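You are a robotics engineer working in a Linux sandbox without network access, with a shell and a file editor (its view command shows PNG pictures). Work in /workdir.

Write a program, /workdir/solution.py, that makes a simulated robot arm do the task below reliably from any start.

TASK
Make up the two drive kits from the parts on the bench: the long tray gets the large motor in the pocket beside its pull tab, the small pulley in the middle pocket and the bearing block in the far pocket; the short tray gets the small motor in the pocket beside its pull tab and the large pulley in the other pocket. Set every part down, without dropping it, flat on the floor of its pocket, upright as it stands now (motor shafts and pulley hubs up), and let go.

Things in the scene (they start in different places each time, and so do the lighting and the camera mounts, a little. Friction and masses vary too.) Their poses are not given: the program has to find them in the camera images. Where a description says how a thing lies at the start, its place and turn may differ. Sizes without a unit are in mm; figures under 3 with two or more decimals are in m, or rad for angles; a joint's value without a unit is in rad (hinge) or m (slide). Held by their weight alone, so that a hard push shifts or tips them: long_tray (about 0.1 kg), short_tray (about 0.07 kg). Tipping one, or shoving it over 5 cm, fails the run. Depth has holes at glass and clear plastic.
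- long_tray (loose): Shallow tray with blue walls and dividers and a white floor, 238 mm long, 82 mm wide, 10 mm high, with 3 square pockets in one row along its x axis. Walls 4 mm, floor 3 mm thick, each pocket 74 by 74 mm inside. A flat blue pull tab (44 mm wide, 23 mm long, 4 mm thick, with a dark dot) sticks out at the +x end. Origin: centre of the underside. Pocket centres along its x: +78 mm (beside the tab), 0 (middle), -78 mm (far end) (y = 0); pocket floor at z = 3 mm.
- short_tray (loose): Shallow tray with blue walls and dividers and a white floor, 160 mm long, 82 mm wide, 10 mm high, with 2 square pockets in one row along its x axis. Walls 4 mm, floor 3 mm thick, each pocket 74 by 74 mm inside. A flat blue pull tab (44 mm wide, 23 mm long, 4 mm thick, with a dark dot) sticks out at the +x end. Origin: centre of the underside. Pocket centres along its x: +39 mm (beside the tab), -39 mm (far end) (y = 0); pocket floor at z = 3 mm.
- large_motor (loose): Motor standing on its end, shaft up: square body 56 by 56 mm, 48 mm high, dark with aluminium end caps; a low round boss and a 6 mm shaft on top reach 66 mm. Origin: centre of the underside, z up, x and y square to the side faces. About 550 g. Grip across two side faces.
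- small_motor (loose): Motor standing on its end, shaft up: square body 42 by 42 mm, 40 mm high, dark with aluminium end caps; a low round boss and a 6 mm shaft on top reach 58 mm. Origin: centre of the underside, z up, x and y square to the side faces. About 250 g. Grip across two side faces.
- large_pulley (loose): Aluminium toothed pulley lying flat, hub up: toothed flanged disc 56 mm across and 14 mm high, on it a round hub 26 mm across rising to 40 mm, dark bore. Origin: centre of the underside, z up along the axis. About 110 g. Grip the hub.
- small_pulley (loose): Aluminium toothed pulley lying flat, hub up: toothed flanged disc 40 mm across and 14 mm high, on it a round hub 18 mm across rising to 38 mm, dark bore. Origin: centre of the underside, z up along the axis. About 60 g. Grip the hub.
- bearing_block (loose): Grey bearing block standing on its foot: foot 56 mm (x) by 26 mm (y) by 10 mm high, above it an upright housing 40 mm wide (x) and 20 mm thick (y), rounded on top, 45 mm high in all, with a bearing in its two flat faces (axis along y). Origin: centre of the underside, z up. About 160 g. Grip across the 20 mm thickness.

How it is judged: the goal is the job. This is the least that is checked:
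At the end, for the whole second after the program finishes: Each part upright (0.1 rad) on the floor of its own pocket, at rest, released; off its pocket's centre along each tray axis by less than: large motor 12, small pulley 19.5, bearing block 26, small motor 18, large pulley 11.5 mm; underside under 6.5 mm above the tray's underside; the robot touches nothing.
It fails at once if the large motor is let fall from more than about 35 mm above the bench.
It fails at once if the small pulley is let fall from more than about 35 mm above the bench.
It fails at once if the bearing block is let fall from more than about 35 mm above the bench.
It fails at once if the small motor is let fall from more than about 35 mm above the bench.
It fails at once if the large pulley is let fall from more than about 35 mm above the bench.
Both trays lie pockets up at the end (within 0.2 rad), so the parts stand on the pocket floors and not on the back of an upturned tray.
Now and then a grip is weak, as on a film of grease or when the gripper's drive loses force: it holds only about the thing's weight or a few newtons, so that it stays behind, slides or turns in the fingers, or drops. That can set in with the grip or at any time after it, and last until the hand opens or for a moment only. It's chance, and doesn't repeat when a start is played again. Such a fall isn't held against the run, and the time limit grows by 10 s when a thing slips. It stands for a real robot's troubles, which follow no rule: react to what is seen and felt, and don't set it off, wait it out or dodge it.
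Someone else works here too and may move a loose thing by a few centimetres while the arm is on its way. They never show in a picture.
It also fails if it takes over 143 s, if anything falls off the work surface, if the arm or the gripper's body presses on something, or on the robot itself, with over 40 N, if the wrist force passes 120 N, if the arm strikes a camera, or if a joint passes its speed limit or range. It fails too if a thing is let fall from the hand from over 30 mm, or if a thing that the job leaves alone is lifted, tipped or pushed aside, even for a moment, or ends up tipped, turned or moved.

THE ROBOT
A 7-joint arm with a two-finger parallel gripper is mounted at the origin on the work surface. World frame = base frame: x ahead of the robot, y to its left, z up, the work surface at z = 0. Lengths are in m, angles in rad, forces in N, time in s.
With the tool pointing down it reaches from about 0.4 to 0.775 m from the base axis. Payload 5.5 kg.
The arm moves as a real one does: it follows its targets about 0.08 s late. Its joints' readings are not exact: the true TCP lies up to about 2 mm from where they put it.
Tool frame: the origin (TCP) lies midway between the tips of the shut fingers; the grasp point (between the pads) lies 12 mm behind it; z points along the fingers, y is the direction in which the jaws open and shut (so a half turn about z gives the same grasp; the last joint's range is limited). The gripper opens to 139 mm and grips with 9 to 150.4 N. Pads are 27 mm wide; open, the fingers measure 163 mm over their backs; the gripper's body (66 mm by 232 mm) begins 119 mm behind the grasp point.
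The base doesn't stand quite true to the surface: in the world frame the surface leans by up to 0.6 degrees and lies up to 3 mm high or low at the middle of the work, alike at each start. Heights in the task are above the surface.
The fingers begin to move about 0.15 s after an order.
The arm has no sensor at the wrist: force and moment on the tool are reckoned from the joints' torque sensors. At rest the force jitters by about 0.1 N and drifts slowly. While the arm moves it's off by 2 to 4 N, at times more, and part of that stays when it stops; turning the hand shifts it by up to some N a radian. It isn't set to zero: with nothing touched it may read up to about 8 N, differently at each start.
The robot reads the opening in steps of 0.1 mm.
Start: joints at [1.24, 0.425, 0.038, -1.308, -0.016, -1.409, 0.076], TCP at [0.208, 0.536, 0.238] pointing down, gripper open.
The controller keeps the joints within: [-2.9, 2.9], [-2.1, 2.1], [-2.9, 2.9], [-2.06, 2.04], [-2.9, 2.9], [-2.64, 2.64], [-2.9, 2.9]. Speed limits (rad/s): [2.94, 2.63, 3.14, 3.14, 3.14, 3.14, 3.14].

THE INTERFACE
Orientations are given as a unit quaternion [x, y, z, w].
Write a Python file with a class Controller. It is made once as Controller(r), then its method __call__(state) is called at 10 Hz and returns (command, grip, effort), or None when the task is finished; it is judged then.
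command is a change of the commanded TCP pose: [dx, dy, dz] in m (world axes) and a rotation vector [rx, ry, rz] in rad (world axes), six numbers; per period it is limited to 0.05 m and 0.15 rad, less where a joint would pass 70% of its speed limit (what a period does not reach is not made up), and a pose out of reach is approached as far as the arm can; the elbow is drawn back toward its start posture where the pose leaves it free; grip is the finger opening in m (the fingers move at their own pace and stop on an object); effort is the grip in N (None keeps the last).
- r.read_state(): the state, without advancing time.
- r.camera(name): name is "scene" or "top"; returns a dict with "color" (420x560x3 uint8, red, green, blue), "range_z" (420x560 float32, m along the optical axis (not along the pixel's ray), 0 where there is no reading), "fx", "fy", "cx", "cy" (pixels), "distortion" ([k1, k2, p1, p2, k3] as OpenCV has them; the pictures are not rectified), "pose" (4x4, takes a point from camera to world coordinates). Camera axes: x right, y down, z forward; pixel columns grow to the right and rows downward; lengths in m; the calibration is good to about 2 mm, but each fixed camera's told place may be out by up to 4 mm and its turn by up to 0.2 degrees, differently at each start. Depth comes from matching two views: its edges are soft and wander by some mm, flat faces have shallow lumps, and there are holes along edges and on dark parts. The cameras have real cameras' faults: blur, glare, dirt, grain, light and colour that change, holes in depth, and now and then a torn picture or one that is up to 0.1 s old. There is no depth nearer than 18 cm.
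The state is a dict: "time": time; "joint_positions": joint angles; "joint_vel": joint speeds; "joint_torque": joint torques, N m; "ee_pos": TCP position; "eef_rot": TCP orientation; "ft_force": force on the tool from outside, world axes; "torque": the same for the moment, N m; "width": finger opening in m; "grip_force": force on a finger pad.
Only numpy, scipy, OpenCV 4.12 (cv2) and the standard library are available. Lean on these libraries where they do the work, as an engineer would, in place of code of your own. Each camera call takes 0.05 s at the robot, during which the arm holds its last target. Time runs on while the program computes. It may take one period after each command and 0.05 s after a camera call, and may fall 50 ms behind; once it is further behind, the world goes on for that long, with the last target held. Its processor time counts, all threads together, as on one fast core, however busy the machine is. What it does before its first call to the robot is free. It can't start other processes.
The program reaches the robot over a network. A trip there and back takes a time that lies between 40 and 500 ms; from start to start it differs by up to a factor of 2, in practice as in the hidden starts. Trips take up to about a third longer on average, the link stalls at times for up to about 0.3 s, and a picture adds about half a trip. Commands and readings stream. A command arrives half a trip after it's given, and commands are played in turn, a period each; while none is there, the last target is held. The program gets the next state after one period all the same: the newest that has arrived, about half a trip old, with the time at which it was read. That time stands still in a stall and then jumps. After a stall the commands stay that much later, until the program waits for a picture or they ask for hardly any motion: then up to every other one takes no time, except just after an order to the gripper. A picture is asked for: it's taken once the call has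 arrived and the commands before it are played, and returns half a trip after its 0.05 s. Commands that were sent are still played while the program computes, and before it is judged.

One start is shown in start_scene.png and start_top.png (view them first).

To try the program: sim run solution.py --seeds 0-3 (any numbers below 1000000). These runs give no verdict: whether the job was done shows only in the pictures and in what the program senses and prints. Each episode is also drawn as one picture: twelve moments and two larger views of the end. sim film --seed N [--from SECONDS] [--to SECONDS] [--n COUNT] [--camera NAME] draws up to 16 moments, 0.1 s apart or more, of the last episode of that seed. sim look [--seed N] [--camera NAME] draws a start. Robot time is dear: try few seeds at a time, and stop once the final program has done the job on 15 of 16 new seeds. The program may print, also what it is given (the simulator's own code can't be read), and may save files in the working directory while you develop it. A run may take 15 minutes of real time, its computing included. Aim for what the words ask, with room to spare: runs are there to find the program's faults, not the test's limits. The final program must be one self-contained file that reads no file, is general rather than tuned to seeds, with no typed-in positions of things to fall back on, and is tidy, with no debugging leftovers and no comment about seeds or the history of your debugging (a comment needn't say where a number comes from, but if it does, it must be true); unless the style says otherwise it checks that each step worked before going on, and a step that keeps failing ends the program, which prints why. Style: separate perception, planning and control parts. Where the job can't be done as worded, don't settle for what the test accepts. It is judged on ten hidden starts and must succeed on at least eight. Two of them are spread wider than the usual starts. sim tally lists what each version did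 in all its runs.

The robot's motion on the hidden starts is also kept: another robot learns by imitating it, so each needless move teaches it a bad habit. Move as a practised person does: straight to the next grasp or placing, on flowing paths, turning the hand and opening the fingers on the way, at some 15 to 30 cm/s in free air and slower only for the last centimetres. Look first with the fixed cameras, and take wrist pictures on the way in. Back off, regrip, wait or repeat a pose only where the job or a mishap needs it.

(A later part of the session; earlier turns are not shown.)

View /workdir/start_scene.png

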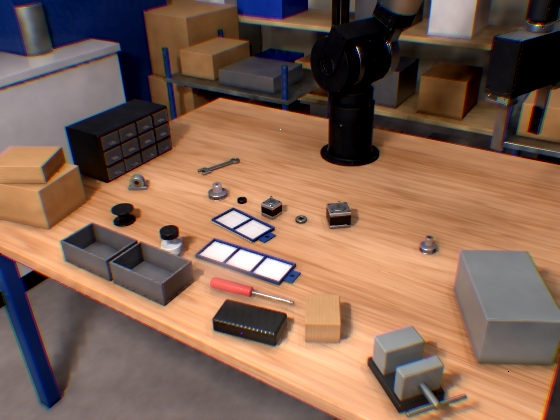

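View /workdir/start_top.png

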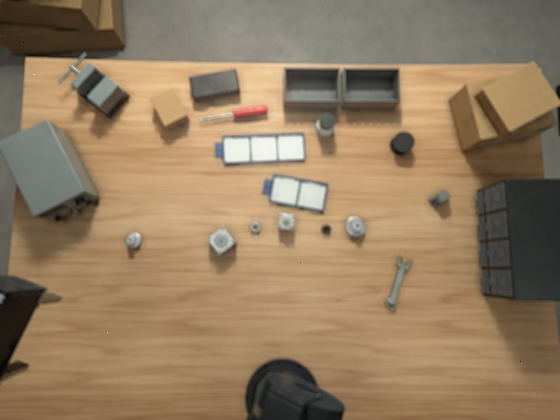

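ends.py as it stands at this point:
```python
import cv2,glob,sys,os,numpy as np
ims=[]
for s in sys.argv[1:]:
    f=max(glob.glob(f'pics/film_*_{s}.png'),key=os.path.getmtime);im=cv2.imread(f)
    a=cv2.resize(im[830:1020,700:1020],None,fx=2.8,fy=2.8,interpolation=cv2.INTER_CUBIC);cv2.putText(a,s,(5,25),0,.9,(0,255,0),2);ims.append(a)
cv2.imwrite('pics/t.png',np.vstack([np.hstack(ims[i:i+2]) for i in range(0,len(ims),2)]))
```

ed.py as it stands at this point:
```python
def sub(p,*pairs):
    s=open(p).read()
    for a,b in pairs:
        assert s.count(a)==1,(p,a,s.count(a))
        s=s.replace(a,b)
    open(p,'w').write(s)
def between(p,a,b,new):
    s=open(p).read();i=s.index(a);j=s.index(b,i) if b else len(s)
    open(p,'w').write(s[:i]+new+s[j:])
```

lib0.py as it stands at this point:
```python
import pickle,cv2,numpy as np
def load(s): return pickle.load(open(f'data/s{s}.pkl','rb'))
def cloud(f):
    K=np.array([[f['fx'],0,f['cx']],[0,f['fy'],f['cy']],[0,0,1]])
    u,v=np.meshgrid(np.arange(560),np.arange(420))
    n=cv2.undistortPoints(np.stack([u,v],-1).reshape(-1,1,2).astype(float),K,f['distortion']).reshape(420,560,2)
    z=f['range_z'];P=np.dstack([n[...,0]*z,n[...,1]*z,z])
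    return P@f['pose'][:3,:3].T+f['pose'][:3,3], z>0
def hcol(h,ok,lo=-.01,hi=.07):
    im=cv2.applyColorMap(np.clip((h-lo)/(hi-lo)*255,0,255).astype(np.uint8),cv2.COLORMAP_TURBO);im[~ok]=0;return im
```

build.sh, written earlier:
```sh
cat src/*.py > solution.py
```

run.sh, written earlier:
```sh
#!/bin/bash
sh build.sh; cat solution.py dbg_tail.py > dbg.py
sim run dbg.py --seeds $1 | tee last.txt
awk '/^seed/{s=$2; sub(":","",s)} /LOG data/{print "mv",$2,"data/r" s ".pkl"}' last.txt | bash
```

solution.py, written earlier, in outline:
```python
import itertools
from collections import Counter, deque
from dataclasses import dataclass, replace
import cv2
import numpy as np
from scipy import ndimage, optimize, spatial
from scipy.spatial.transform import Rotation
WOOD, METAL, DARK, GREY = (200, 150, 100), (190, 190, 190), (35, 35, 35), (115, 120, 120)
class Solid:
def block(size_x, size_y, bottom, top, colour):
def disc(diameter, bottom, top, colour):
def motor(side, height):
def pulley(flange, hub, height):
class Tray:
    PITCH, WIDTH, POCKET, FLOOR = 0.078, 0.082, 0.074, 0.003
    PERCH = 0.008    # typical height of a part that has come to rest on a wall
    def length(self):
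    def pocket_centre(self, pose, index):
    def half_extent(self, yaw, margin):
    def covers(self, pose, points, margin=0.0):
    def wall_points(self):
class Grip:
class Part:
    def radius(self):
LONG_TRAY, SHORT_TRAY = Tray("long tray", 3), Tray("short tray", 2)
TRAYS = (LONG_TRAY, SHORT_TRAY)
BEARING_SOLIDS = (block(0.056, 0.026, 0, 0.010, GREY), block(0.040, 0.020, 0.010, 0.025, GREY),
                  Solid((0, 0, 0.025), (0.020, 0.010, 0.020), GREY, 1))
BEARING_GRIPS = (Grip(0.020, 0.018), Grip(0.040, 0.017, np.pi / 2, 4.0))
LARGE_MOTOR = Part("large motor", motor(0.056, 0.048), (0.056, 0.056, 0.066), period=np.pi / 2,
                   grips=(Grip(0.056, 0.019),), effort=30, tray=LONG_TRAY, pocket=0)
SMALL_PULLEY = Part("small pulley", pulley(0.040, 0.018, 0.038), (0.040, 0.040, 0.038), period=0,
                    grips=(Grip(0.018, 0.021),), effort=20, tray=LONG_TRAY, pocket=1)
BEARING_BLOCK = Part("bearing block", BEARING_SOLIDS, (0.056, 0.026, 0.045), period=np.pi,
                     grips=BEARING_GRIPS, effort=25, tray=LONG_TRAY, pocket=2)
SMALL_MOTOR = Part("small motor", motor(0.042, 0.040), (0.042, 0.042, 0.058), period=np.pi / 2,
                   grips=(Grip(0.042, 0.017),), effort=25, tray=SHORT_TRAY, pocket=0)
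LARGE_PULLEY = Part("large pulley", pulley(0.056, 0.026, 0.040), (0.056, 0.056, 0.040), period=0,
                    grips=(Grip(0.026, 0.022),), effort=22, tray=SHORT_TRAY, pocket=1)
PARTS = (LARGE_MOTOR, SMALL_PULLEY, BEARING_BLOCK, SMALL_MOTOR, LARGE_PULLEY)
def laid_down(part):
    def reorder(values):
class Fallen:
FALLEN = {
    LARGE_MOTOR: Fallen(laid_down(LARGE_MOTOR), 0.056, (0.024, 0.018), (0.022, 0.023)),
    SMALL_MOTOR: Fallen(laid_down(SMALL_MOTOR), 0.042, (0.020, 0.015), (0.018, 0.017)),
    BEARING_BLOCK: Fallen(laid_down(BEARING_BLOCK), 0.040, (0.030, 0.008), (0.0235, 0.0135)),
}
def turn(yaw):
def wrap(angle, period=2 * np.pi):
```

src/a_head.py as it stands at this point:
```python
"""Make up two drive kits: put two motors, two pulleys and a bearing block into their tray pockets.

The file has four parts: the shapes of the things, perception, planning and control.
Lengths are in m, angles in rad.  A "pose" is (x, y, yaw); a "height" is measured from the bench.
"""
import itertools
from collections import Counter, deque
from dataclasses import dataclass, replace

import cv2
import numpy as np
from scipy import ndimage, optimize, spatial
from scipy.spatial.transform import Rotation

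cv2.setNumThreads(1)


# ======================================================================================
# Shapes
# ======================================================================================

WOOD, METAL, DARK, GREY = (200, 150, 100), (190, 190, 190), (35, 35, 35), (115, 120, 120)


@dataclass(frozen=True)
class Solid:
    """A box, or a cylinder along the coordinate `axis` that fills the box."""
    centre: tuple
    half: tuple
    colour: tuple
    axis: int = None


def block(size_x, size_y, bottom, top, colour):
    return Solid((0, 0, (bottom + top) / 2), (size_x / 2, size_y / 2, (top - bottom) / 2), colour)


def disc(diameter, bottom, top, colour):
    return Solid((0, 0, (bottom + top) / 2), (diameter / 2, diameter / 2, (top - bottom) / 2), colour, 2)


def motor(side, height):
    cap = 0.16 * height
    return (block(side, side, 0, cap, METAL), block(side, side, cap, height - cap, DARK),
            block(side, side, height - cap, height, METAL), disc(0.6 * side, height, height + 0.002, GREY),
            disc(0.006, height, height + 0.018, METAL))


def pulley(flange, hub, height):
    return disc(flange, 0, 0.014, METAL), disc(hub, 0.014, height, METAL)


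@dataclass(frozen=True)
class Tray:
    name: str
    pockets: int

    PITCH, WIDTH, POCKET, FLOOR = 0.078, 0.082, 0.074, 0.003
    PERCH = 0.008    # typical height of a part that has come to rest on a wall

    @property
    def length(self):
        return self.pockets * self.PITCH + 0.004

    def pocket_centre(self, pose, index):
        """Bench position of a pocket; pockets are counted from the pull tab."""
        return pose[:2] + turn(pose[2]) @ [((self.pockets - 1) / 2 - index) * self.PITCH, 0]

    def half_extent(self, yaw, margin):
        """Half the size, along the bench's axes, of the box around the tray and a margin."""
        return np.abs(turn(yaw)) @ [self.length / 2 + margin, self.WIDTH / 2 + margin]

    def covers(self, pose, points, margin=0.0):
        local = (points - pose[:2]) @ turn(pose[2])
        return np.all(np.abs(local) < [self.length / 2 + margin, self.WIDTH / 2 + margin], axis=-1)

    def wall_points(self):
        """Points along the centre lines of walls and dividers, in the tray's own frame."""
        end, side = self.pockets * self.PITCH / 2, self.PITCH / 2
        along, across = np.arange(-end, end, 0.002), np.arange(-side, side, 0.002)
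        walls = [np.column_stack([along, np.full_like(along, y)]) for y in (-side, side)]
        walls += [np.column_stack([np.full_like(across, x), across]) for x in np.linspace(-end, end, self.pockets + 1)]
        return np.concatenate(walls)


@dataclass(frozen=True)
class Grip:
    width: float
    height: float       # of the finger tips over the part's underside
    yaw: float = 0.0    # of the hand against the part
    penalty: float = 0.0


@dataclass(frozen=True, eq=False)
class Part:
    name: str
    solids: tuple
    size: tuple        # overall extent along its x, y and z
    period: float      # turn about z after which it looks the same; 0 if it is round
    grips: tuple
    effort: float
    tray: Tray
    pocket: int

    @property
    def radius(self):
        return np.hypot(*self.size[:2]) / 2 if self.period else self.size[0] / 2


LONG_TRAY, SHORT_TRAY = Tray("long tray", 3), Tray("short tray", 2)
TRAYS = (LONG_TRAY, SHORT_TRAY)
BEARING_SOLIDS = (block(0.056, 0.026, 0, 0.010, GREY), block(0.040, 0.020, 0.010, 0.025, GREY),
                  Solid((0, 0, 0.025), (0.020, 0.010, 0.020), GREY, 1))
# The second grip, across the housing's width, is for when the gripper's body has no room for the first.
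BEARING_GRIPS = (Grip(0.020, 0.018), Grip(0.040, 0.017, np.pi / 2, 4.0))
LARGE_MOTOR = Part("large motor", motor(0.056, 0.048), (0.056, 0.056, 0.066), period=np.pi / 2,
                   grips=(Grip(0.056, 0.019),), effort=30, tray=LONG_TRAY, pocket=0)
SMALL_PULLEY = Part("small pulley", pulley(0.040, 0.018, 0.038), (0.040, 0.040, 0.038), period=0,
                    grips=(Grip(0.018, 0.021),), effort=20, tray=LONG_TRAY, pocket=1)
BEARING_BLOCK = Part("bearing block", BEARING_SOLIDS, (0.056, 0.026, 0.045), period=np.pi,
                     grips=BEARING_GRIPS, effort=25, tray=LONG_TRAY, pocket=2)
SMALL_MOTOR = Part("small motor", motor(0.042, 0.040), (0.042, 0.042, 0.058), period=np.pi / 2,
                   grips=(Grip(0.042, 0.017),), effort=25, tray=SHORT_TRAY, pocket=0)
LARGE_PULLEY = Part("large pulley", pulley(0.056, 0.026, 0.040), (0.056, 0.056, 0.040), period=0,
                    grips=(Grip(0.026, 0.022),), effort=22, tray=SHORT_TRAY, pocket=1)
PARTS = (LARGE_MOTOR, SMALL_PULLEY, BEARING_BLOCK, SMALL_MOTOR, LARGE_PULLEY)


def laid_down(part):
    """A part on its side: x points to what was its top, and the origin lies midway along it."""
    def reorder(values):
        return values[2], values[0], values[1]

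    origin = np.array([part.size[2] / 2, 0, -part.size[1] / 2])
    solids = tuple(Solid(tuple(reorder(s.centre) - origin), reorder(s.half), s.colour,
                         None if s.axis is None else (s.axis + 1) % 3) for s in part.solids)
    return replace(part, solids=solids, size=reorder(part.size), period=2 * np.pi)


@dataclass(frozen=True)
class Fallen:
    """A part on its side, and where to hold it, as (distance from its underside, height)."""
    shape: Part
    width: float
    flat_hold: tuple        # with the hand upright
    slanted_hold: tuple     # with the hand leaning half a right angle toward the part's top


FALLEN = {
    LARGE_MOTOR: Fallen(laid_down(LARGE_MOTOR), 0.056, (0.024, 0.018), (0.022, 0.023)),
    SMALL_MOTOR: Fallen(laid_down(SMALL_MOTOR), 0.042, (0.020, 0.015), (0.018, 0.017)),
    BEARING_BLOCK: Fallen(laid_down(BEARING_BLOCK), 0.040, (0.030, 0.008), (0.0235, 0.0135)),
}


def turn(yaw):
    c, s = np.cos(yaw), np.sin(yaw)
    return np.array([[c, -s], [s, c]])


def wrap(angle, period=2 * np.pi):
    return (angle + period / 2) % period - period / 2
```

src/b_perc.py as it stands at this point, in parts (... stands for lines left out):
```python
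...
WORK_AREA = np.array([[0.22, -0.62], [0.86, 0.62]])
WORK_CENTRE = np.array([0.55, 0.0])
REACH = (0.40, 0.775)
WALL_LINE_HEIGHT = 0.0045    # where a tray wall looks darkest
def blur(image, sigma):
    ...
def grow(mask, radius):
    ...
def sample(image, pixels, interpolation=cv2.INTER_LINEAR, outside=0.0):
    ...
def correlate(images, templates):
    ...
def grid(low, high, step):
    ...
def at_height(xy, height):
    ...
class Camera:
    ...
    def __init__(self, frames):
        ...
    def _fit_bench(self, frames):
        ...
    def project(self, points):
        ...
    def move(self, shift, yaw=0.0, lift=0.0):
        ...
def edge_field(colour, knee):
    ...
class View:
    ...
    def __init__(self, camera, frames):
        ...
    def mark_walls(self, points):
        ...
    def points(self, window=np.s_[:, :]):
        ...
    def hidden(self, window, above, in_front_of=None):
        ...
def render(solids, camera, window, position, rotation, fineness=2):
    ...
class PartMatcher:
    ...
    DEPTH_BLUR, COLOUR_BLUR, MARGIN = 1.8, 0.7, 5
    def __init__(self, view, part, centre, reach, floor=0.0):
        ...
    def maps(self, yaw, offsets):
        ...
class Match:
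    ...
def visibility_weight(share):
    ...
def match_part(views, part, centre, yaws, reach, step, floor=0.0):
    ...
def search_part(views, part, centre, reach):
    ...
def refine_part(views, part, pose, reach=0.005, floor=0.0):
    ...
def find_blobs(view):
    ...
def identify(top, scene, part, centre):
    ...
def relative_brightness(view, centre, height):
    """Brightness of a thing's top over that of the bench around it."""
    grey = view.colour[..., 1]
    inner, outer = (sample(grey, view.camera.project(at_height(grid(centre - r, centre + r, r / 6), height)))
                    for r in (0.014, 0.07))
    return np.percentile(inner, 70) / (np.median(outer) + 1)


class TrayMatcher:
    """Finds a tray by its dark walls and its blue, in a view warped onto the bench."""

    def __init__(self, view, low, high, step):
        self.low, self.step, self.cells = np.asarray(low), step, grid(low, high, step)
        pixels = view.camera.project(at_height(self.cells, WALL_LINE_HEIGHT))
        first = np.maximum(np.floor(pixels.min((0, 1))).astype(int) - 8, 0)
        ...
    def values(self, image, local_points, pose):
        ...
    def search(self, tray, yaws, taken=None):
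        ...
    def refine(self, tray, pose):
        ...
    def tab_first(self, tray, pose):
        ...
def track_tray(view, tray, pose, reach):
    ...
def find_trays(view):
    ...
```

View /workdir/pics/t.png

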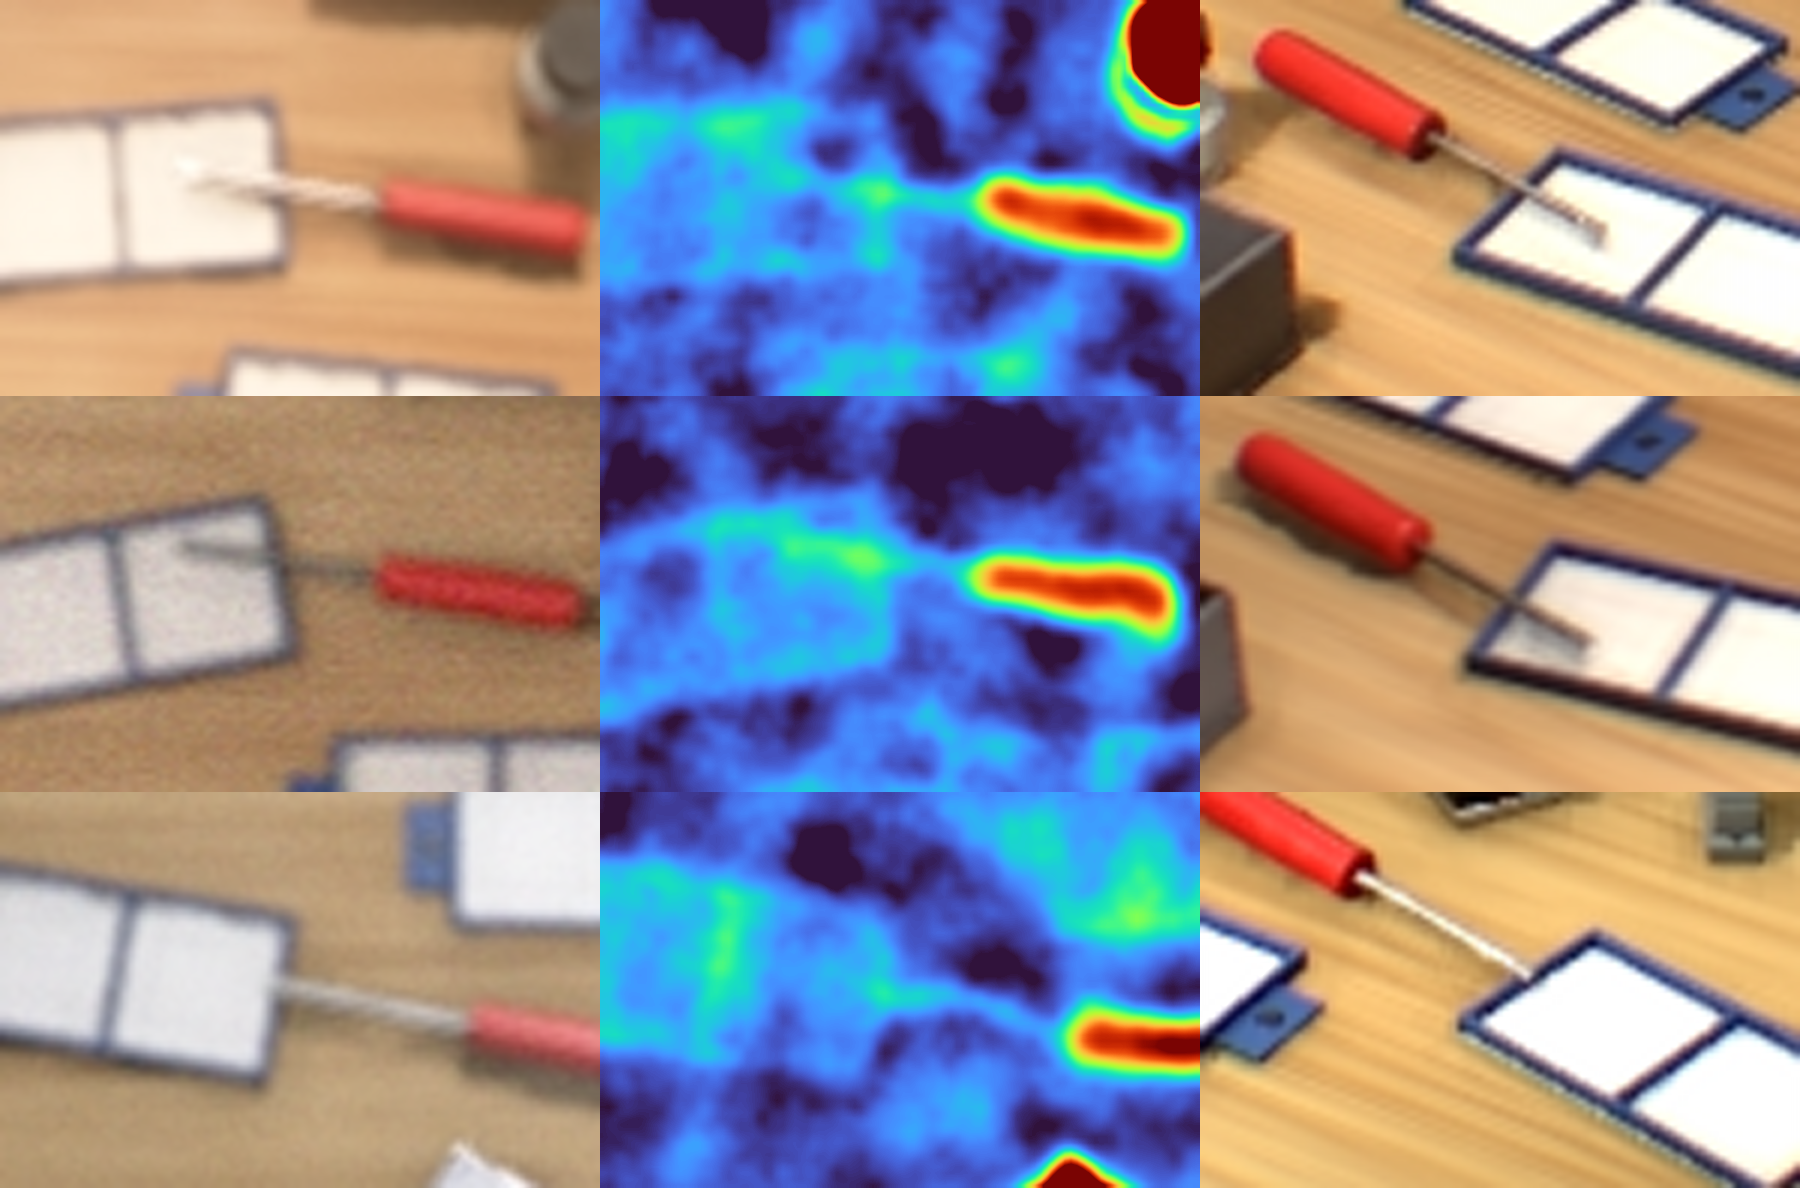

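```bash
cd /workdir; ./run.sh 213; python3 ends.py 213 213
```

View /workdir/pics/t.png

```text
seed 213: ran (73.78 s, 4.04 s of it while the program computed)
  peaks (forces smoothed over 0.04 s; joint_speed as a share of its limit): {'wrist_N': 26.97, 'joint_speed': 0.38}
  printed:
       tray long tray 0 [ 2.7 -0.9 -0.1] 0.98 seen 1.00
       touch 4.4 True
     11.0 s: the small motor is in its pocket, 1 mm off centre
       touch 0.3 True
       offset [ 2.021 -0.145] yaws 86 86
     16.7 s: the small pulley is in its pocket, 3 mm off centre
       touch 0.1 True
       offset [2.871 0.356] yaws 107 96
     22.3 s: the large motor is in its pocket, 2 mm off centre
       touch -0.6 True
       grasp bearing block Grasp(grip=Grip(width=0.02, height=0.018, yaw=0.0, penalty=0.0), yaw=np.float64(1.0495045386224722), tilt=0.3, gap=0.016) 0.034494707713684035
       offset [ 1.824 -0.27 ] yaws 96 96
     29.7 s: the large pulley is in its pocket, 5 mm off centre
       tray short tray 0 [ 1.1  1.2 -0.1] 1.00 seen 0.40
       touch 4.9 True
     33.4 s: bearing block: it touched down above the pocket's floor
     34.2 s: the bearing block is found standing
       check bearing block gone 1 [-9.333 -9.333 -0.185] 0.46 seen 0.91 mis 0.07
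       check bearing block gone 1 [ -8.667 -10.      0.924] 0.44 seen 0.85 mis 0.13
     36.3 s: the bearing block has moved
     38.9 s: bearing block: the fingers closed to 43.1 mm
       tray long tray 0 [10.6  1.8  4.7] 0.97 seen 0.77
       tray long tray 0.06 [13.2  1.   4.8] 0.97 seen 0.76
     43.8 s: the bearing block is found lying
       touch 8.0 True
       touch 2.7 True
     62.9 s: the bearing block is found standing
       tray short tray 0 [-0.3  0.5  1.1] 1.00 seen 0.40
       touch 0.4 True
       offset [ 1.892 -1.286] yaws 29 11
     71.6 s: the bearing block is in its pocket, 2 mm off centre
     71.6 s: both kits are made up
    LOG data/run_1799217584040642.pkl
seed 213 drawn, picture: /workdir/pics/film_82_213.png
1 run
```

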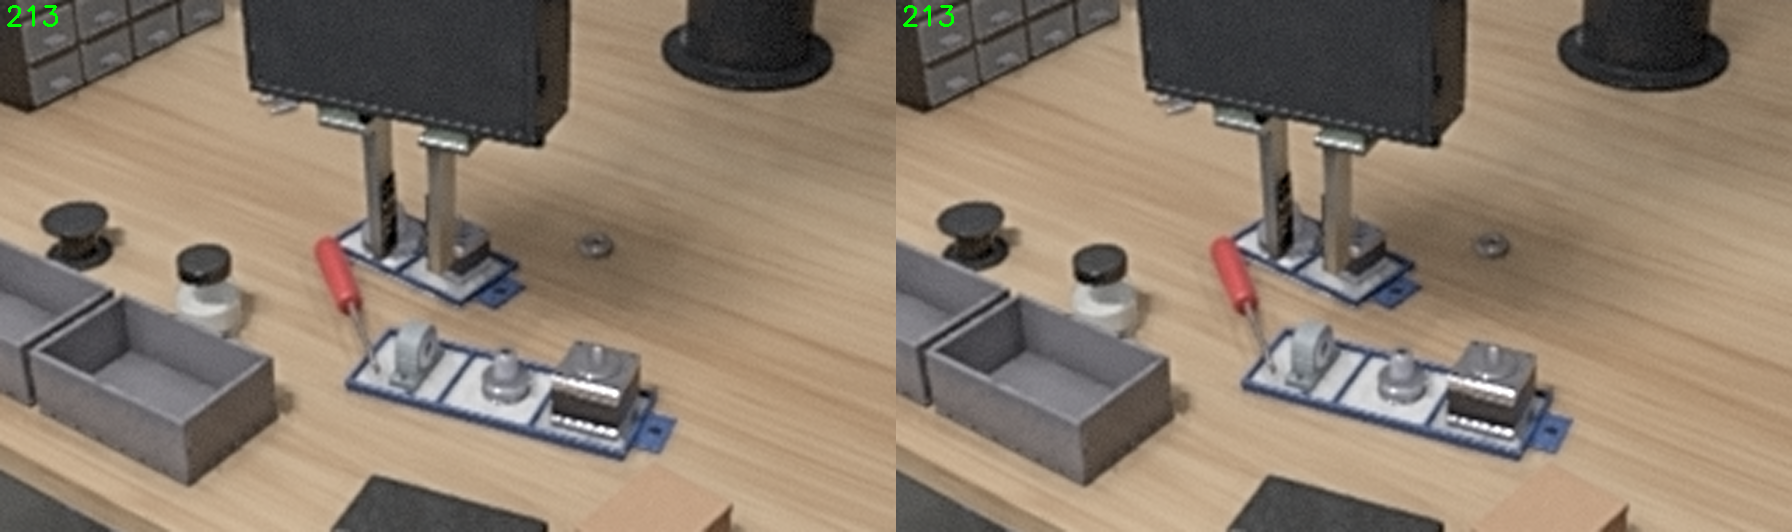

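```bash
cd /workdir; python3 - <<'E'
from ed import *
sub('src/a_head.py',
("WOOD, METAL, DARK, GREY = (200, 150, 100), (190, 190, 190), (35, 35, 35), (115, 120, 120)","WOOD, METAL, DARK, GREY, RED = (200, 150, 100), (190, 190, 190), (35, 35, 35), (115, 120, 120), (200, 40, 40)"),
('''    grips: tuple
    effort: float
    tray: Tray
    pocket: int
''','''    grips: tuple = ()
    effort: float = 0.0
    tray: Tray = None
    pocket: int = None
'''),
('''SMALL_MOTOR, LARGE_PULLEY)

''','''SMALL_MOTOR, LARGE_PULLEY)

# To be left alone.  Its shaft is too thin to show in the depth, and it can reach over a tray's wall.
# Sizes as measured in the pictures; x points to the tip.
SCREWDRIVER = Part("screwdriver", (Solid((-0.0475, 0, 0.013), (0.0475, 0.013, 0.013), RED, 0),
                                   Solid((0.0475, 0, 0.013), (0.0475, 0.003, 0.003), METAL, 0)),
                   (0.19, 0.026, 0.026), period=2 * np.pi)

'''))
sub('src/b_perc.py',('''class TrayMatcher:''','''def find_screwdriver(top, scene):
    """Pose of the screwdriver, found by its red handle, or None."""
    red, green, blue = blur(top.colour, 1.0).transpose(2, 0, 1)
    redness = (red - 2 * green + blue) / (red + green + blue + 20) * (red > 1.2 * blue)
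    redness *= (top.height > 0.01) & (top.height < 0.04)
    labels, count = ndimage.label(redness > max(0.1, 0.5 * np.sort(redness, axis=None)[-60]))
    if not count:
        return None
    handle = top.points()[labels == 1 + np.bincount(labels.ravel())[1:].argmax(), :2]
    if len(handle) < 40:
        return None
    centre, axes = cv2.PCACompute(handle, None)
    matches = []
    for axis in (axes[0], -axes[0]):
        start, yaw = centre[0] - SCREWDRIVER.solids[0].centre[0] * axis, np.arctan2(axis[1], axis[0])
        matches.append(match_part([top, scene], SCREWDRIVER, start, yaw + np.array([-0.04, 0, 0.04]), 0.008, 0.0008))
    best = max(matches, key=lambda match: match.score)
    return best.pose if best.score > 0.1 else None


class TrayMatcher:'''))
E
sh build.sh; cat > t12.py <<'E'
from lib0 import load
from solution import *
import time,solution
np.set_printoptions(precision=1,suppress=True,linewidth=200)
A={'top':[],'scene':[]};D=[]
for s in list(range(16))+list(range(200,232)):
    d=load(s);w=World({'top':d['top'],'scene':d['scene'][:2]});top=w.view('top',d['top']);sc=w.view('scene',d['scene'][:2])
    t0=time.process_time();p=find_screwdriver(top,sc);t=time.process_time()-t0
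    if p is None: print(s,None);continue
    D.append((top,sc,p))
    q=p.copy();q[2]+=np.pi;q[:2]-=turn(p[2])[:,0]*.095
    print(s,p*[1e3,1e3,57],'%.2f flip %.2f t %.2f'%(match_part([top,sc],SCREWDRIVER,p,[p[2]],.004,.001).score,match_part([top,sc],SCREWDRIVER,q,[q[2]],.008,.001).score,t))
    g=grid((-.03,-.12),(.03,.12),.00025)[...,::-1]@turn(p[2]).T+p[:2]
    for n,v in(('top',top),('scene',sc)):
        im=sample(v.colour,v.camera.project(at_height(g,.013)),cv2.INTER_CUBIC);A[n].append(im*170/np.percentile(im,80))
ims=[np.mean(A[n],0).clip(0,255).astype('u1')[:,:,::-1].copy() for n in A]
for im in ims:
    for x in(-.095,0,.095): cv2.line(im,(int((x+.12)*4000),0),(int((x+.12)*4000),60),(255,0,0))
    for y in(-.013,.013): cv2.line(im,(0,int((y+.03)*4000)),(90,int((y+.03)*4000)),(255,0,0))
    cv2.line(im,(900,120),(960,120),(255,0,0))
cv2.imwrite('pics/t.png',np.vstack(ims))
E
OMP_NUM_THREADS=1 python3 t12.py
```

View /workdir/pics/t.png

```text
0 [759.2  80.5  85.2] 0.70 flip 0.53 t 0.14
1 [767.3  44.5  77.9] 0.68 flip 0.43 t 0.13
2 [727.6  -5.   63.1] 0.60 flip 0.45 t 0.13
3 [768.6  14.3  70.7] 0.67 flip 0.55 t 0.15
4 [748.3  29.   95. ] 0.64 flip 0.48 t 0.12
5 [744.5  15.4  91.9] 0.37 flip 0.08 t 0.14
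6 [780.3  80.7  78.5] 0.70 flip 0.55 t 0.14
7 [769.2  30.   79.9] 0.57 flip 0.35 t 0.14
8 [769.4  61.3  71.7] 0.67 flip 0.54 t 0.15
9 [748.7  67.8  90.1] 0.63 flip 0.43 t 0.12
10 [735.6  22.   91. ] 0.69 flip 0.61 t 0.16
11 [766.   29.5  81.2] 0.72 flip 0.43 t 0.13
12 [770.9  30.5  86.6] 0.67 flip 0.45 t 0.14
13 [771.8  31.2  80.4] 0.68 flip 0.41 t 0.14
14 [768.1  32.6  82.3] 0.69 flip 0.44 t 0.11
15 [768.1  28.2  75.4] 0.68 flip 0.45 t 0.12
200 [747.   25.9  78.4] 0.68 flip 0.45 t 0.11
201 [741.9  37.8  86.6] 0.70 flip 0.38 t 0.15
202 [746.7  67.4  77.5] 0.65 flip 0.52 t 0.14
203 [749.4   7.   76.3] 0.65 flip 0.42 t 0.13
204 [772.6  28.   78.4] 0.67 flip 0.41 t 0.14
205 [734.3  45.1  67.3] 0.70 flip 0.46 t 0.12
206 [749.8  15.1  95.5] 0.68 flip 0.51 t 0.12
207 [617.2  49.7  77.9] 0.67 flip 0.43 t 0.12
208 [758.7  69.2  90.6] 0.58 flip 0.42 t 0.13
209 [757.7  -3.1  91.4] 0.60 flip 0.41 t 0.11
210 [771.3  58.5  68.1] 0.67 flip 0.50 t 0.13
211 [733.   31.9  82.8] 0.71 flip 0.49 t 0.14
212 [752.3  -4.9  78.1] 0.76 flip 0.56 t 0.12
213 [679.  -38.7  83.5] 0.63 flip 0.51 t 0.09
214 [763.8  -3.9  91.6] 0.63 flip 0.45 t 0.16
215 [769.5  33.4  78.2] 0.61 flip 0.40 t 0.14
216 [751.6  66.7  68.6] 0.74 flip 0.60 t 0.12
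217 [739.1   0.9  81.9] 0.66 flip 0.53 t 0.11
218 [749.3 171.8  76. ] 0.77 flip 0.69 t 0.14
219 [738.9  52.5  82. ] 0.66 flip 0.51 t 0.16
220 [770.7  53.   74.7] 0.69 flip 0.45 t 0.10
221 [771.7  28.3  80. ] 0.70 flip 0.57 t 0.14
222 [766.4  35.9  66.5] 0.70 flip 0.51 t 0.12
223 [709.2   4.5  79.6] 0.71 flip 0.58 t 0.09
224 [769.   52.   72.2] 0.73 flip 0.52 t 0.11
225 [764.8  58.7  85.2] 0.66 flip 0.47 t 0.13
226 [762.3  45.2  91.3] 0.24 flip 0.04 t 0.14
227 [761.7  -5.8  87.1] 0.59 flip 0.41 t 0.11
228 [744.3  41.7  78.8] 0.71 flip 0.50 t 0.12
229 [666.8 142.9  81.8] 0.72 flip 0.58 t 0.16
230 [773.6  32.8  80.5] 0.67 flip 0.53 t 0.14
231 [ 748.4 -123.3   77.6] 0.52 flip 0.39 t 0.14
```

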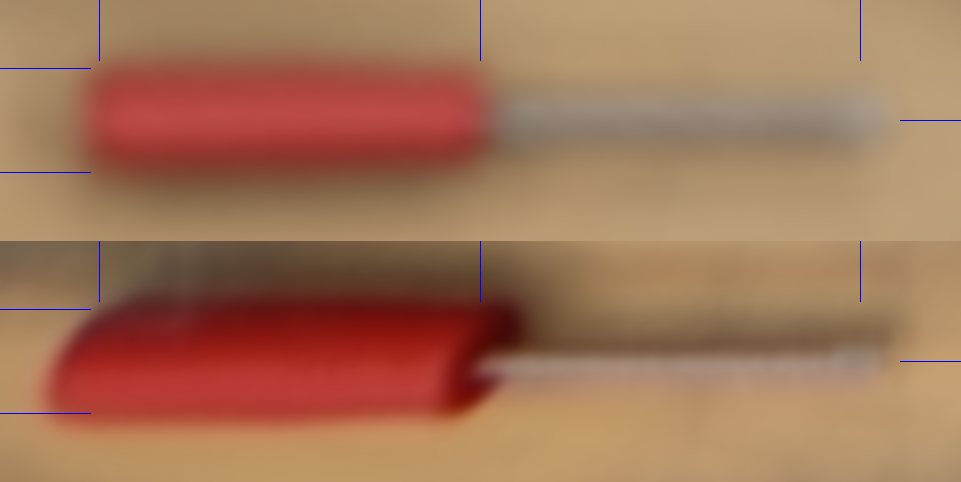

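```bash
cd /workdir && wc -l src/*.py && cat src/a_head.py src/c_world.py
```

```bash
cd /workdir && cat src/d_plan.py
```

```bash
cd /workdir && cat src/e_ctrl.py
```

```bash
cd /workdir && cat src/b_perc.py
```

```text
  170 src/a_head.py
  435 src/b_perc.py
  271 src/c_world.py
  236 src/d_plan.py
  452 src/e_ctrl.py
 1564 total
"""Make up two drive kits: put two motors, two pulleys and a bearing block into their tray pockets.

The file has four parts: the shapes of the things, perception, planning and control.
Lengths are in m, angles in rad.  A "pose" is (x, y, yaw); a "height" is measured from the bench.
"""
import itertools
from collections import Counter, deque
from dataclasses import dataclass, replace

import cv2
import numpy as np
from scipy import ndimage, optimize, spatial
from scipy.spatial.transform import Rotation

cv2.setNumThreads(1)


# ======================================================================================
# Shapes
# ======================================================================================

WOOD, METAL, DARK, GREY, RED = (200, 150, 100), (190, 190, 190), (35, 35, 35), (115, 120, 120), (200, 40, 40)


@dataclass(frozen=True)
class Solid:
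    """A box, or a cylinder along the coordinate `axis` that fills the box."""
    centre: tuple
    half: tuple
    colour: tuple
    axis: int = None


def block(size_x, size_y, bottom, top, colour):
    return Solid((0, 0, (bottom + top) / 2), (size_x / 2, size_y / 2, (top - bottom) / 2), colour)


def disc(diameter, bottom, top, colour):
    return Solid((0, 0, (bottom + top) / 2), (diameter / 2, diameter / 2, (top - bottom) / 2), colour, 2)


def motor(side, height):
    cap = 0.16 * height
    return (block(side, side, 0, cap, METAL), block(side, side, cap, height - cap, DARK),
            block(side, side, height - cap, height, METAL), disc(0.6 * side, height, height + 0.002, GREY),
            disc(0.006, height, height + 0.018, METAL))


def pulley(flange, hub, height):
    return disc(flange, 0, 0.014, METAL), disc(hub, 0.014, height, METAL)


@dataclass(frozen=True)
class Tray:
    name: str
    pockets: int

    PITCH, WIDTH, POCKET, FLOOR = 0.078, 0.082, 0.074, 0.003
    PERCH = 0.008    # typical height of a part that has come to rest on a wall

    @property
    def length(self):
        return self.pockets * self.PITCH + 0.004

    def pocket_centre(self, pose, index):
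        """Bench position of a pocket; pockets are counted from the pull tab."""
        return pose[:2] + turn(pose[2]) @ [((self.pockets - 1) / 2 - index) * self.PITCH, 0]

    def half_extent(self, yaw, margin):
        """Half the size, along the bench's axes, of the box around the tray and a margin."""
        return np.abs(turn(yaw)) @ [self.length / 2 + margin, self.WIDTH / 2 + margin]

    def covers(self, pose, points, margin=0.0):
        local = (points - pose[:2]) @ turn(pose[2])
        return np.all(np.abs(local) < [self.length / 2 + margin, self.WIDTH / 2 + margin], axis=-1)

    def wall_points(self):
        """Points along the centre lines of walls and dividers, in the tray's own frame."""
        end, side = self.pockets * self.PITCH / 2, self.PITCH / 2
        along, across = np.arange(-end, end, 0.002), np.arange(-side, side, 0.002)
        walls = [np.column_stack([along, np.full_like(along, y)]) for y in (-side, side)]
        walls += [np.column_stack([np.full_like(across, x), across]) for x in np.linspace(-end, end, self.pockets + 1)]
        return np.concatenate(walls)


@dataclass(frozen=True)
class Grip:
    width: float
    height: float       # of the finger tips over the part's underside
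    yaw: float = 0.0    # of the hand against the part
    penalty: float = 0.0


@dataclass(frozen=True, eq=False)
class Part:
    name: str
    solids: tuple
    size: tuple        # overall extent along its x, y and z
    period: float      # turn about z after which it looks the same; 0 if it is round
    grips: tuple = ()
    effort: float = 0.0
    tray: Tray = None
    pocket: int = None

    @property
    def radius(self):
        return np.hypot(*self.size[:2]) / 2 if self.period else self.size[0] / 2


LONG_TRAY, SHORT_TRAY = Tray("long tray", 3), Tray("short tray", 2)
TRAYS = (LONG_TRAY, SHORT_TRAY)
BEARING_SOLIDS = (block(0.056, 0.026, 0, 0.010, GREY), block(0.040, 0.020, 0.010, 0.025, GREY),
                  Solid((0, 0, 0.025), (0.020, 0.010, 0.020), GREY, 1))
# The second grip, across the housing's width, is for when the gripper's body has no room for the first.
BEARING_GRIPS = (Grip(0.020, 0.018), Grip(0.040, 0.017, np.pi / 2, 4.0))
LARGE_MOTOR = Part("large motor", motor(0.056, 0.048), (0.056, 0.056, 0.066), period=np.pi / 2,
                   grips=(Grip(0.056, 0.019),), effort=30, tray=LONG_TRAY, pocket=0)
SMALL_PULLEY = Part("small pulley", pulley(0.040, 0.018, 0.038), (0.040, 0.040, 0.038), period=0,
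                    grips=(Grip(0.018, 0.021),), effort=20, tray=LONG_TRAY, pocket=1)
BEARING_BLOCK = Part("bearing block", BEARING_SOLIDS, (0.056, 0.026, 0.045), period=np.pi,
                     grips=BEARING_GRIPS, effort=25, tray=LONG_TRAY, pocket=2)
SMALL_MOTOR = Part("small motor", motor(0.042, 0.040), (0.042, 0.042, 0.058), period=np.pi / 2,
                   grips=(Grip(0.042, 0.017),), effort=25, tray=SHORT_TRAY, pocket=0)
LARGE_PULLEY = Part("large pulley", pulley(0.056, 0.026, 0.040), (0.056, 0.056, 0.040), period=0,
                    grips=(Grip(0.026, 0.022),), effort=22, tray=SHORT_TRAY, pocket=1)
PARTS = (LARGE_MOTOR, SMALL_PULLEY, BEARING_BLOCK, SMALL_MOTOR, LARGE_PULLEY)

# To be left alone.  Its shaft is too thin to show in the depth, and it can reach over a tray's wall.
# Sizes as measured in the pictures; x points to the tip.
SCREWDRIVER = Part("screwdriver", (Solid((-0.0475, 0, 0.013), (0.0475, 0.013, 0.013), RED, 0),
                                   Solid((0.0475, 0, 0.013), (0.0475, 0.003, 0.003), METAL, 0)),
                   (0.19, 0.026, 0.026), period=2 * np.pi)


def laid_down(part):
    """A part on its side: x points to what was its top, and the origin lies midway along it."""
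    def reorder(values):
        return values[2], values[0], values[1]

    origin = np.array([part.size[2] / 2, 0, -part.size[1] / 2])
    solids = tuple(Solid(tuple(reorder(s.centre) - origin), reorder(s.half), s.colour,
                         None if s.axis is None else (s.axis + 1) % 3) for s in part.solids)
    return replace(part, solids=solids, size=reorder(part.size), period=2 * np.pi)


@dataclass(frozen=True)
class Fallen:
    """A part on its side, and where to hold it, as (distance from its underside, height)."""
    shape: Part
    width: float
    flat_hold: tuple        # with the hand upright
    slanted_hold: tuple     # with the hand leaning half a right angle toward the part's top


FALLEN = {
    LARGE_MOTOR: Fallen(laid_down(LARGE_MOTOR), 0.056, (0.024, 0.018), (0.022, 0.023)),
    SMALL_MOTOR: Fallen(laid_down(SMALL_MOTOR), 0.042, (0.020, 0.015), (0.018, 0.017)),
    BEARING_BLOCK: Fallen(laid_down(BEARING_BLOCK), 0.040, (0.030, 0.008), (0.0235, 0.0135)),
}


def turn(yaw):
    c, s = np.cos(yaw), np.sin(yaw)
    return np.array([[c, -s], [s, c]])


def wrap(angle, period=2 * np.pi):
    return (angle + period / 2) % period - period / 2


THERE, GONE, HIDDEN = "there", "gone", "hidden"


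class Failure(Exception):
    """A step cannot be done; the text says why."""


def part_points(part, pose, floor):
    """Points (x, y, height) that cover a part, seen from above."""
    covers = []
    for solid in part.solids:
        half = np.array(solid.half[:2])
        local = grid(-half, half, half.min() / 4).reshape(-1, 2)
        if solid.axis == 2:
            local = local[np.linalg.norm(local, axis=1) <= half[0] * 1.05]
        covers.append(at_height(local @ turn(pose[2]).T + pose[:2], floor + solid.centre[2] + solid.half[2]))
    return np.vstack(covers + [[*pose[:2], floor + part.size[2]]])


class World:
    """What is known about the bench.  Poses are in the cameras' frame; `to_robot` converts them."""

    STILL_THERE, FOUND, UPRIGHT, GOOD_TRAY = -0.15, 0.15, 0.3, 0.62    # least scores

    def __init__(self, frames):
        self.cameras = {name: Camera(shots) for name, shots in frames.items()}
        # The bench lies within 3 mm of z = 0, about as much as the cameras err: its height gets half the weight.
        self.plane = np.mean([c.plane for c in self.cameras.values()], axis=0) * [1, 1, 0.5]
        self.poses = {}
        self.floors = {part: 0.0 for part in PARTS}     # height of what each part stands on
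        self.lying = {part: False for part in PARTS}
        self.scene_bias = {}                            # how far off the scene camera sees each tray
        self.offset = np.zeros(2)                       # from the cameras' frame to the robot's
        self._offset_rows = [np.column_stack([np.eye(2), np.zeros(2)]) / 0.003]
        top, scene = self.view("top", frames["top"]), self.view("scene", frames["scene"])
        told_origin = self.cameras["scene"].origin.copy()
        self._find_trays(top, scene)
        self._find_parts(top, scene)
        self._align_cameras(top, scene, told_origin)
        top = self.view("top", frames["top"])
        self.clutter = self._map_clutter(top)
        self._first_picture = top.colour

    def view(self, name, frames):
        view = View(self.cameras[name], frames)
        self._mark_walls(view)
        return view

    def _walls(self, tray):
        return tray.wall_points() @ turn(self.poses[tray][2]).T + self.poses[tray][:2]

    def _mark_walls(self, view):
        walls = [self._walls(tray) for tray in TRAYS if tray in self.poses]
        if walls:
            view.mark_walls(np.vstack(walls))

    def _find_trays(self, top, scene):
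        shifts = []
        for tray, match in find_trays(top).items():
            match = track_tray(top, tray, match.pose, 0)
            if match.score < 0.5:
                raise Failure(f"the {tray.name} is not to be seen")
            self.poses[tray] = match.pose
            side = track_tray(scene, tray, match.pose, 0.02)
            if side.score > self.GOOD_TRAY:
                shifts.append(match.pose[:2] - side.pose[:2])
        if shifts:
            scene.camera.move(np.mean(shifts, axis=0))
        self._mark_walls(top)
        self._mark_walls(scene)

    def _find_parts(self, top, scene):
        centres = find_blobs(top)
        if len(centres) < len(PARTS):
            raise Failure("fewer than five parts are to be seen")
        matches = [[identify(top, scene, part, centre) for centre in centres] for part in PARTS]
        scores = np.array([[m.score for m in row] for row in matches])
        for i, j in zip(*optimize.linear_sum_assignment(-scores)):
            if scores[i, j] < 0.2:
                raise Failure(f"the {PARTS[i].name} is not to be seen")
            self.poses[PARTS[i]] = matches[i][j].pose

    def _align_cameras(self, top, scene, told_origin):
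        """Bring the scene camera to agree with the top one on the parts, then let both give way to each other."""
        above = {p: refine_part([top], p, self.poses[p]) for p in PARTS}
        aside = {p: refine_part([scene], p, above[p].pose, 0.007) for p in PARTS}
        eye = scene.camera.origin
        sight = WORK_CENTRE - eye[:2]
        # Linear equations for the shift at the work centre, the turn and the lift; the first four keep them small.
        rows = [np.column_stack([np.diag(1 / np.array([0.003, 0.003, 0.003, 0.004])), np.zeros(4)])]
        for part in PARTS:
            if aside[part].seen > 0.7 and aside[part].score > 0.4:
                x, y = aside[part].pose[:2] - WORK_CENTRE
                gap = (above[part].pose - aside[part].pose)[:2]
                rows.append(np.column_stack([np.eye(2), [-y, x], [x / eye[2], y / eye[2]], gap]) / 0.0015)
        rows = np.vstack(rows)
        fit = optimize.least_squares(lambda v: rows[:, :4] @ v - rows[:, 4], np.zeros(4), loss="soft_l1").x
        shift, yaw, lift = fit[:2], fit[2], fit[3]
        disagreement = (eye - told_origin)[:2] + shift
        scene.camera.move(shift - lift * sight / eye[2], yaw, lift)
        # The scene camera counts for less along its slanting line of sight than across it.
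        common = -0.5 * disagreement + 0.2 * (disagreement @ sight) * sight / (sight @ sight)
        for camera in self.cameras.values():
            camera.move(common)
        for part in PARTS:
            self.poses[part] = refine_part([top, scene], part, above[part].pose + [*common, 0], 0.003).pose
        for tray in TRAYS:
            self.poses[tray] = self.poses[tray] + [*common, 0]
            side = track_tray(scene, tray, self.poses[tray], 0)
            self.scene_bias[tray] = np.clip(side.pose[:2] - self.poses[tray][:2], -0.005, 0.005)

    def _map_clutter(self, top):
        """Points (x, y, height) on everything that stands on the bench and is neither part nor tray."""
        points = top.points()
        smooth = cv2.medianBlur(top.height, 3)
        keep = top.valid & (smooth > 0.008) & (blur(smooth, 1.5) > 0.006) & (np.abs(top.height - smooth) < 0.01)
        keep &= ~grow(smooth > 0.23, 8) & (np.linalg.norm(points[..., :2], axis=2) > 0.25)    # not the robot
        keep &= np.all(np.abs(points[..., :2] - WORK_CENTRE) < [0.45, 0.8], axis=2)
        points = points[keep]
        for part in PARTS:
            points = points[np.linalg.norm(points[:, :2] - self.poses[part][:2], axis=1) > part.radius + 0.012]
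        for tray in TRAYS:
            points = points[~tray.covers(self.poses[tray], points[:, :2], 0.004)]
        points = points[np.argsort(-points[:, 2])]
        cells = np.round(points[:, :2] / 0.005).astype(int) @ [1000, 1]
        return points[np.unique(cells, return_index=True)[1]].astype(float)

    def obstacles(self, without=None):
        shapes = {p: FALLEN[p].shape if self.lying[p] else p for p in PARTS if p is not without}
        covers = [part_points(shape, self.poses[p], self.floors[p]) for p, shape in shapes.items()]
        return np.vstack([self.clutter, *covers])

    def busyness(self, spots, radius):
        """The strongest edge (0 to 1) near each spot in the first picture: it shows things too flat for the depth."""
        strength = blur(np.linalg.norm(edge_field(self._first_picture, None), axis=2), 1.5)
        around = grid((-radius, -radius), (radius, radius), 0.005).reshape(-1, 2)
        return sample(strength, self.cameras["top"].project(at_height(spots[:, None] + around, 0.0))).max(axis=1)

    def pocket(self, part):
        """Pose of the part's pocket."""
        pose = self.poses[part.tray]
        return np.append(part.tray.pocket_centre(pose, part.pocket), pose[2])

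    def off_pocket(self, part):
        """Offset of a part from the centre of its pocket, along the tray's axes."""
        pocket = self.pocket(part)
        return (self.poses[part][:2] - pocket[:2]) @ turn(pocket[2])

    def to_robot(self, poses):
        """Tool poses (x, y, height, yaw, tilt) in the robot's frame."""
        poses = np.array(poses, float)
        poses[..., 2] += (poses[..., :2] - WORK_CENTRE) @ self.plane[:2] + self.plane[2]
        poses[..., :2] += self.offset
        return poses

    def from_robot(self, pose):
        pose = np.array(pose, float)
        pose[:2] -= self.offset
        pose[2] -= (pose[:2] - WORK_CENTRE) @ self.plane[:2] + self.plane[2]
        return pose

    def learn_offset(self, seen_before, picked, placed, seen_after):
        """Refine the camera-to-robot offset from where a part was seen before and after it was moved.

        The jaws centre a part along their own axis, but leave it where it was along the other one.
        """
        along_pick, axes = turn(picked[3])[:, 0], turn(placed[3])
        residual = seen_after - placed[:2] - axes[:, 0] * ((seen_before - picked[:2]) @ along_pick)
        terms = np.outer(axes[:, 0], along_pick) - np.eye(2)
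        if np.linalg.norm(residual - terms @ self.offset) < 0.011:
            self._offset_rows.append(axes.T @ np.column_stack([terms, residual]) / [[0.0035], [0.0018]])
            rows = np.vstack(self._offset_rows)
            self.offset = np.linalg.lstsq(rows[:, :2], rows[:, 2], rcond=None)[0]

    def offset_doubt(self):
        """Covariance of the camera-to-robot offset."""
        rows = np.vstack(self._offset_rows)[:, :2]
        return np.linalg.inv(rows.T @ rows)

    def floor_under(self, part, pose):
        """Height of what a part would stand on: the bench, a pocket's floor or a wall."""
        for tray in TRAYS:
            if tray.covers(self.poses[tray], pose[:2], part.radius):
                local = (self._walls(tray) - pose[:2]) @ turn(pose[2])
                in_box = np.all(np.abs(local) < np.array(part.size[:2]) / 2, axis=1)
                if np.any(in_box & (np.linalg.norm(local, axis=1) < part.radius)):
                    return Tray.PERCH
        return Tray.FLOOR if any(tray.covers(self.poses[tray], pose[:2]) for tray in TRAYS) else 0.0

    def in_pocket(self, part, slack):
        """Whether a part stands within the walls of its pocket, give or take `slack`."""
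        if self.lying[part]:
            return False
        half = np.array(part.size[:2]) / 2
        if part.period:
            half = np.abs(turn(self.poses[part][2] - self.poses[part.tray][2])) @ half
        return bool(np.all(np.abs(self.off_pocket(part)) + half < Tray.POCKET / 2 + slack))

    def check_part(self, views, part):
        """Whether a part is THERE where it is believed to be, GONE or HIDDEN; and the best match nearby."""
        match = refine_part(views, part, self.poses[part], 0.016, self.floors[part])
        near = np.linalg.norm(match.pose[:2] - self.poses[part][:2]) < (0.013 if self.floors[part] else 0.008)
        least = self.UPRIGHT if part in FALLEN and self.floors[part] == Tray.FLOOR else self.STILL_THERE
        if near and match.seen > 0.45 and match.score > least and match.misfit < 0.55:
            return THERE, match
        return HIDDEN if match.seen_at_centre < 0.6 and (near or match.score < self.FOUND) else GONE, match

    def relocate_part(self, views, part, centres=None, reach=0.07, may_lie=False):
        """Search for a part around some places, by default its last one.  On success it is updated."""
        shapes = [part, FALLEN[part].shape] if may_lie and part in FALLEN else [part]
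        found = []
        for centre, shape in itertools.product([self.poses[part][:2]] if centres is None else centres, shapes):
            match = search_part(views, shape, centre, reach)
            match = refine_part(views, shape, match.pose, 0.012, self.floor_under(shape, match.pose))
            fits = match.seen > 0.5 and match.misfit < 0.45 and match.score > self.FOUND
            if fits and not self._taken(match.pose[:2], part):
                found.append((match, shape))
        if found:
            match, shape = max(found, key=lambda item: item[0].score)
            self.poses[part], self.floors[part] = match.pose, self.floor_under(shape, match.pose)
            self.lying[part] = shape is not part
        return bool(found)

    def find_part(self, views, part):
        """Search for a part, standing or lying, at its last place and at all humps that nothing else accounts for."""
        centres = [self.poses[part][:2]]
        for centre in itertools.chain.from_iterable(find_blobs(view) for view in views):
            if not self._taken(centre, part) and all(np.linalg.norm(centre - c) > 0.012 for c in centres):
                centres.append(centre)
        return self.relocate_part(views, part, centres, 0.026, True) or self.relocate_part(views, part, may_lie=True)

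    def _taken(self, xy, part):
        on_clutter = np.any((np.linalg.norm(self.clutter[:, :2] - xy, axis=1) < 0.008) & (self.clutter[:, 2] > 0.018))
        return on_clutter or any(np.linalg.norm(xy - self.poses[p][:2]) < 0.025 for p in PARTS if p is not part)

    def _tray_bias(self, view, tray):
        return np.append(self.scene_bias[tray] * (view.camera is self.cameras["scene"]), 0)

    def check_tray(self, view, tray):
        """Whether a tray is THERE where it is believed to be, GONE or HIDDEN."""
        expected = self.poses[tray] + self._tray_bias(view, tray)
        match = track_tray(view, tray, expected, 0)
        if match.seen < 0.2:
            return HIDDEN
        shift = max(np.linalg.norm(tray.pocket_centre(match.pose, k) - tray.pocket_centre(expected, k))
                    for k in range(tray.pockets))
        return THERE if shift < 0.004 and match.score > self.GOOD_TRAY else GONE

    def relocate_tray(self, view, tray, reach=0.06):
        """Search for a tray around its last place.  On success it is updated, and the parts in it with it."""
        old = self.poses[tray]
        match = track_tray(view, tray, track_tray(view, tray, old, reach).pose, 0)
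        if match.score < self.GOOD_TRAY or match.seen < 0.2:
            return False
        new = self.poses[tray] = match.pose - self._tray_bias(view, tray)
        for part in PARTS:
            pose = self.poses[part]
            if self.floors[part] and tray.covers(old, pose[:2]):
                swing = new[2] - old[2]
                self.poses[part] = np.append(new[:2] + turn(swing) @ (pose[:2] - old[:2]), pose[2] + swing)
        self._mark_walls(view)
        return True

    def keep_track(self, scene, thing):
        """Follow a part or tray if it has been moved."""
        if thing in TRAYS:
            return self.check_tray(scene, thing) == GONE and self.relocate_tray(scene, thing)
        verdict, match = self.check_part([scene], thing)
        return verdict == GONE and match.seen_at_centre > 0.7 and self.relocate_part([scene], thing)
```

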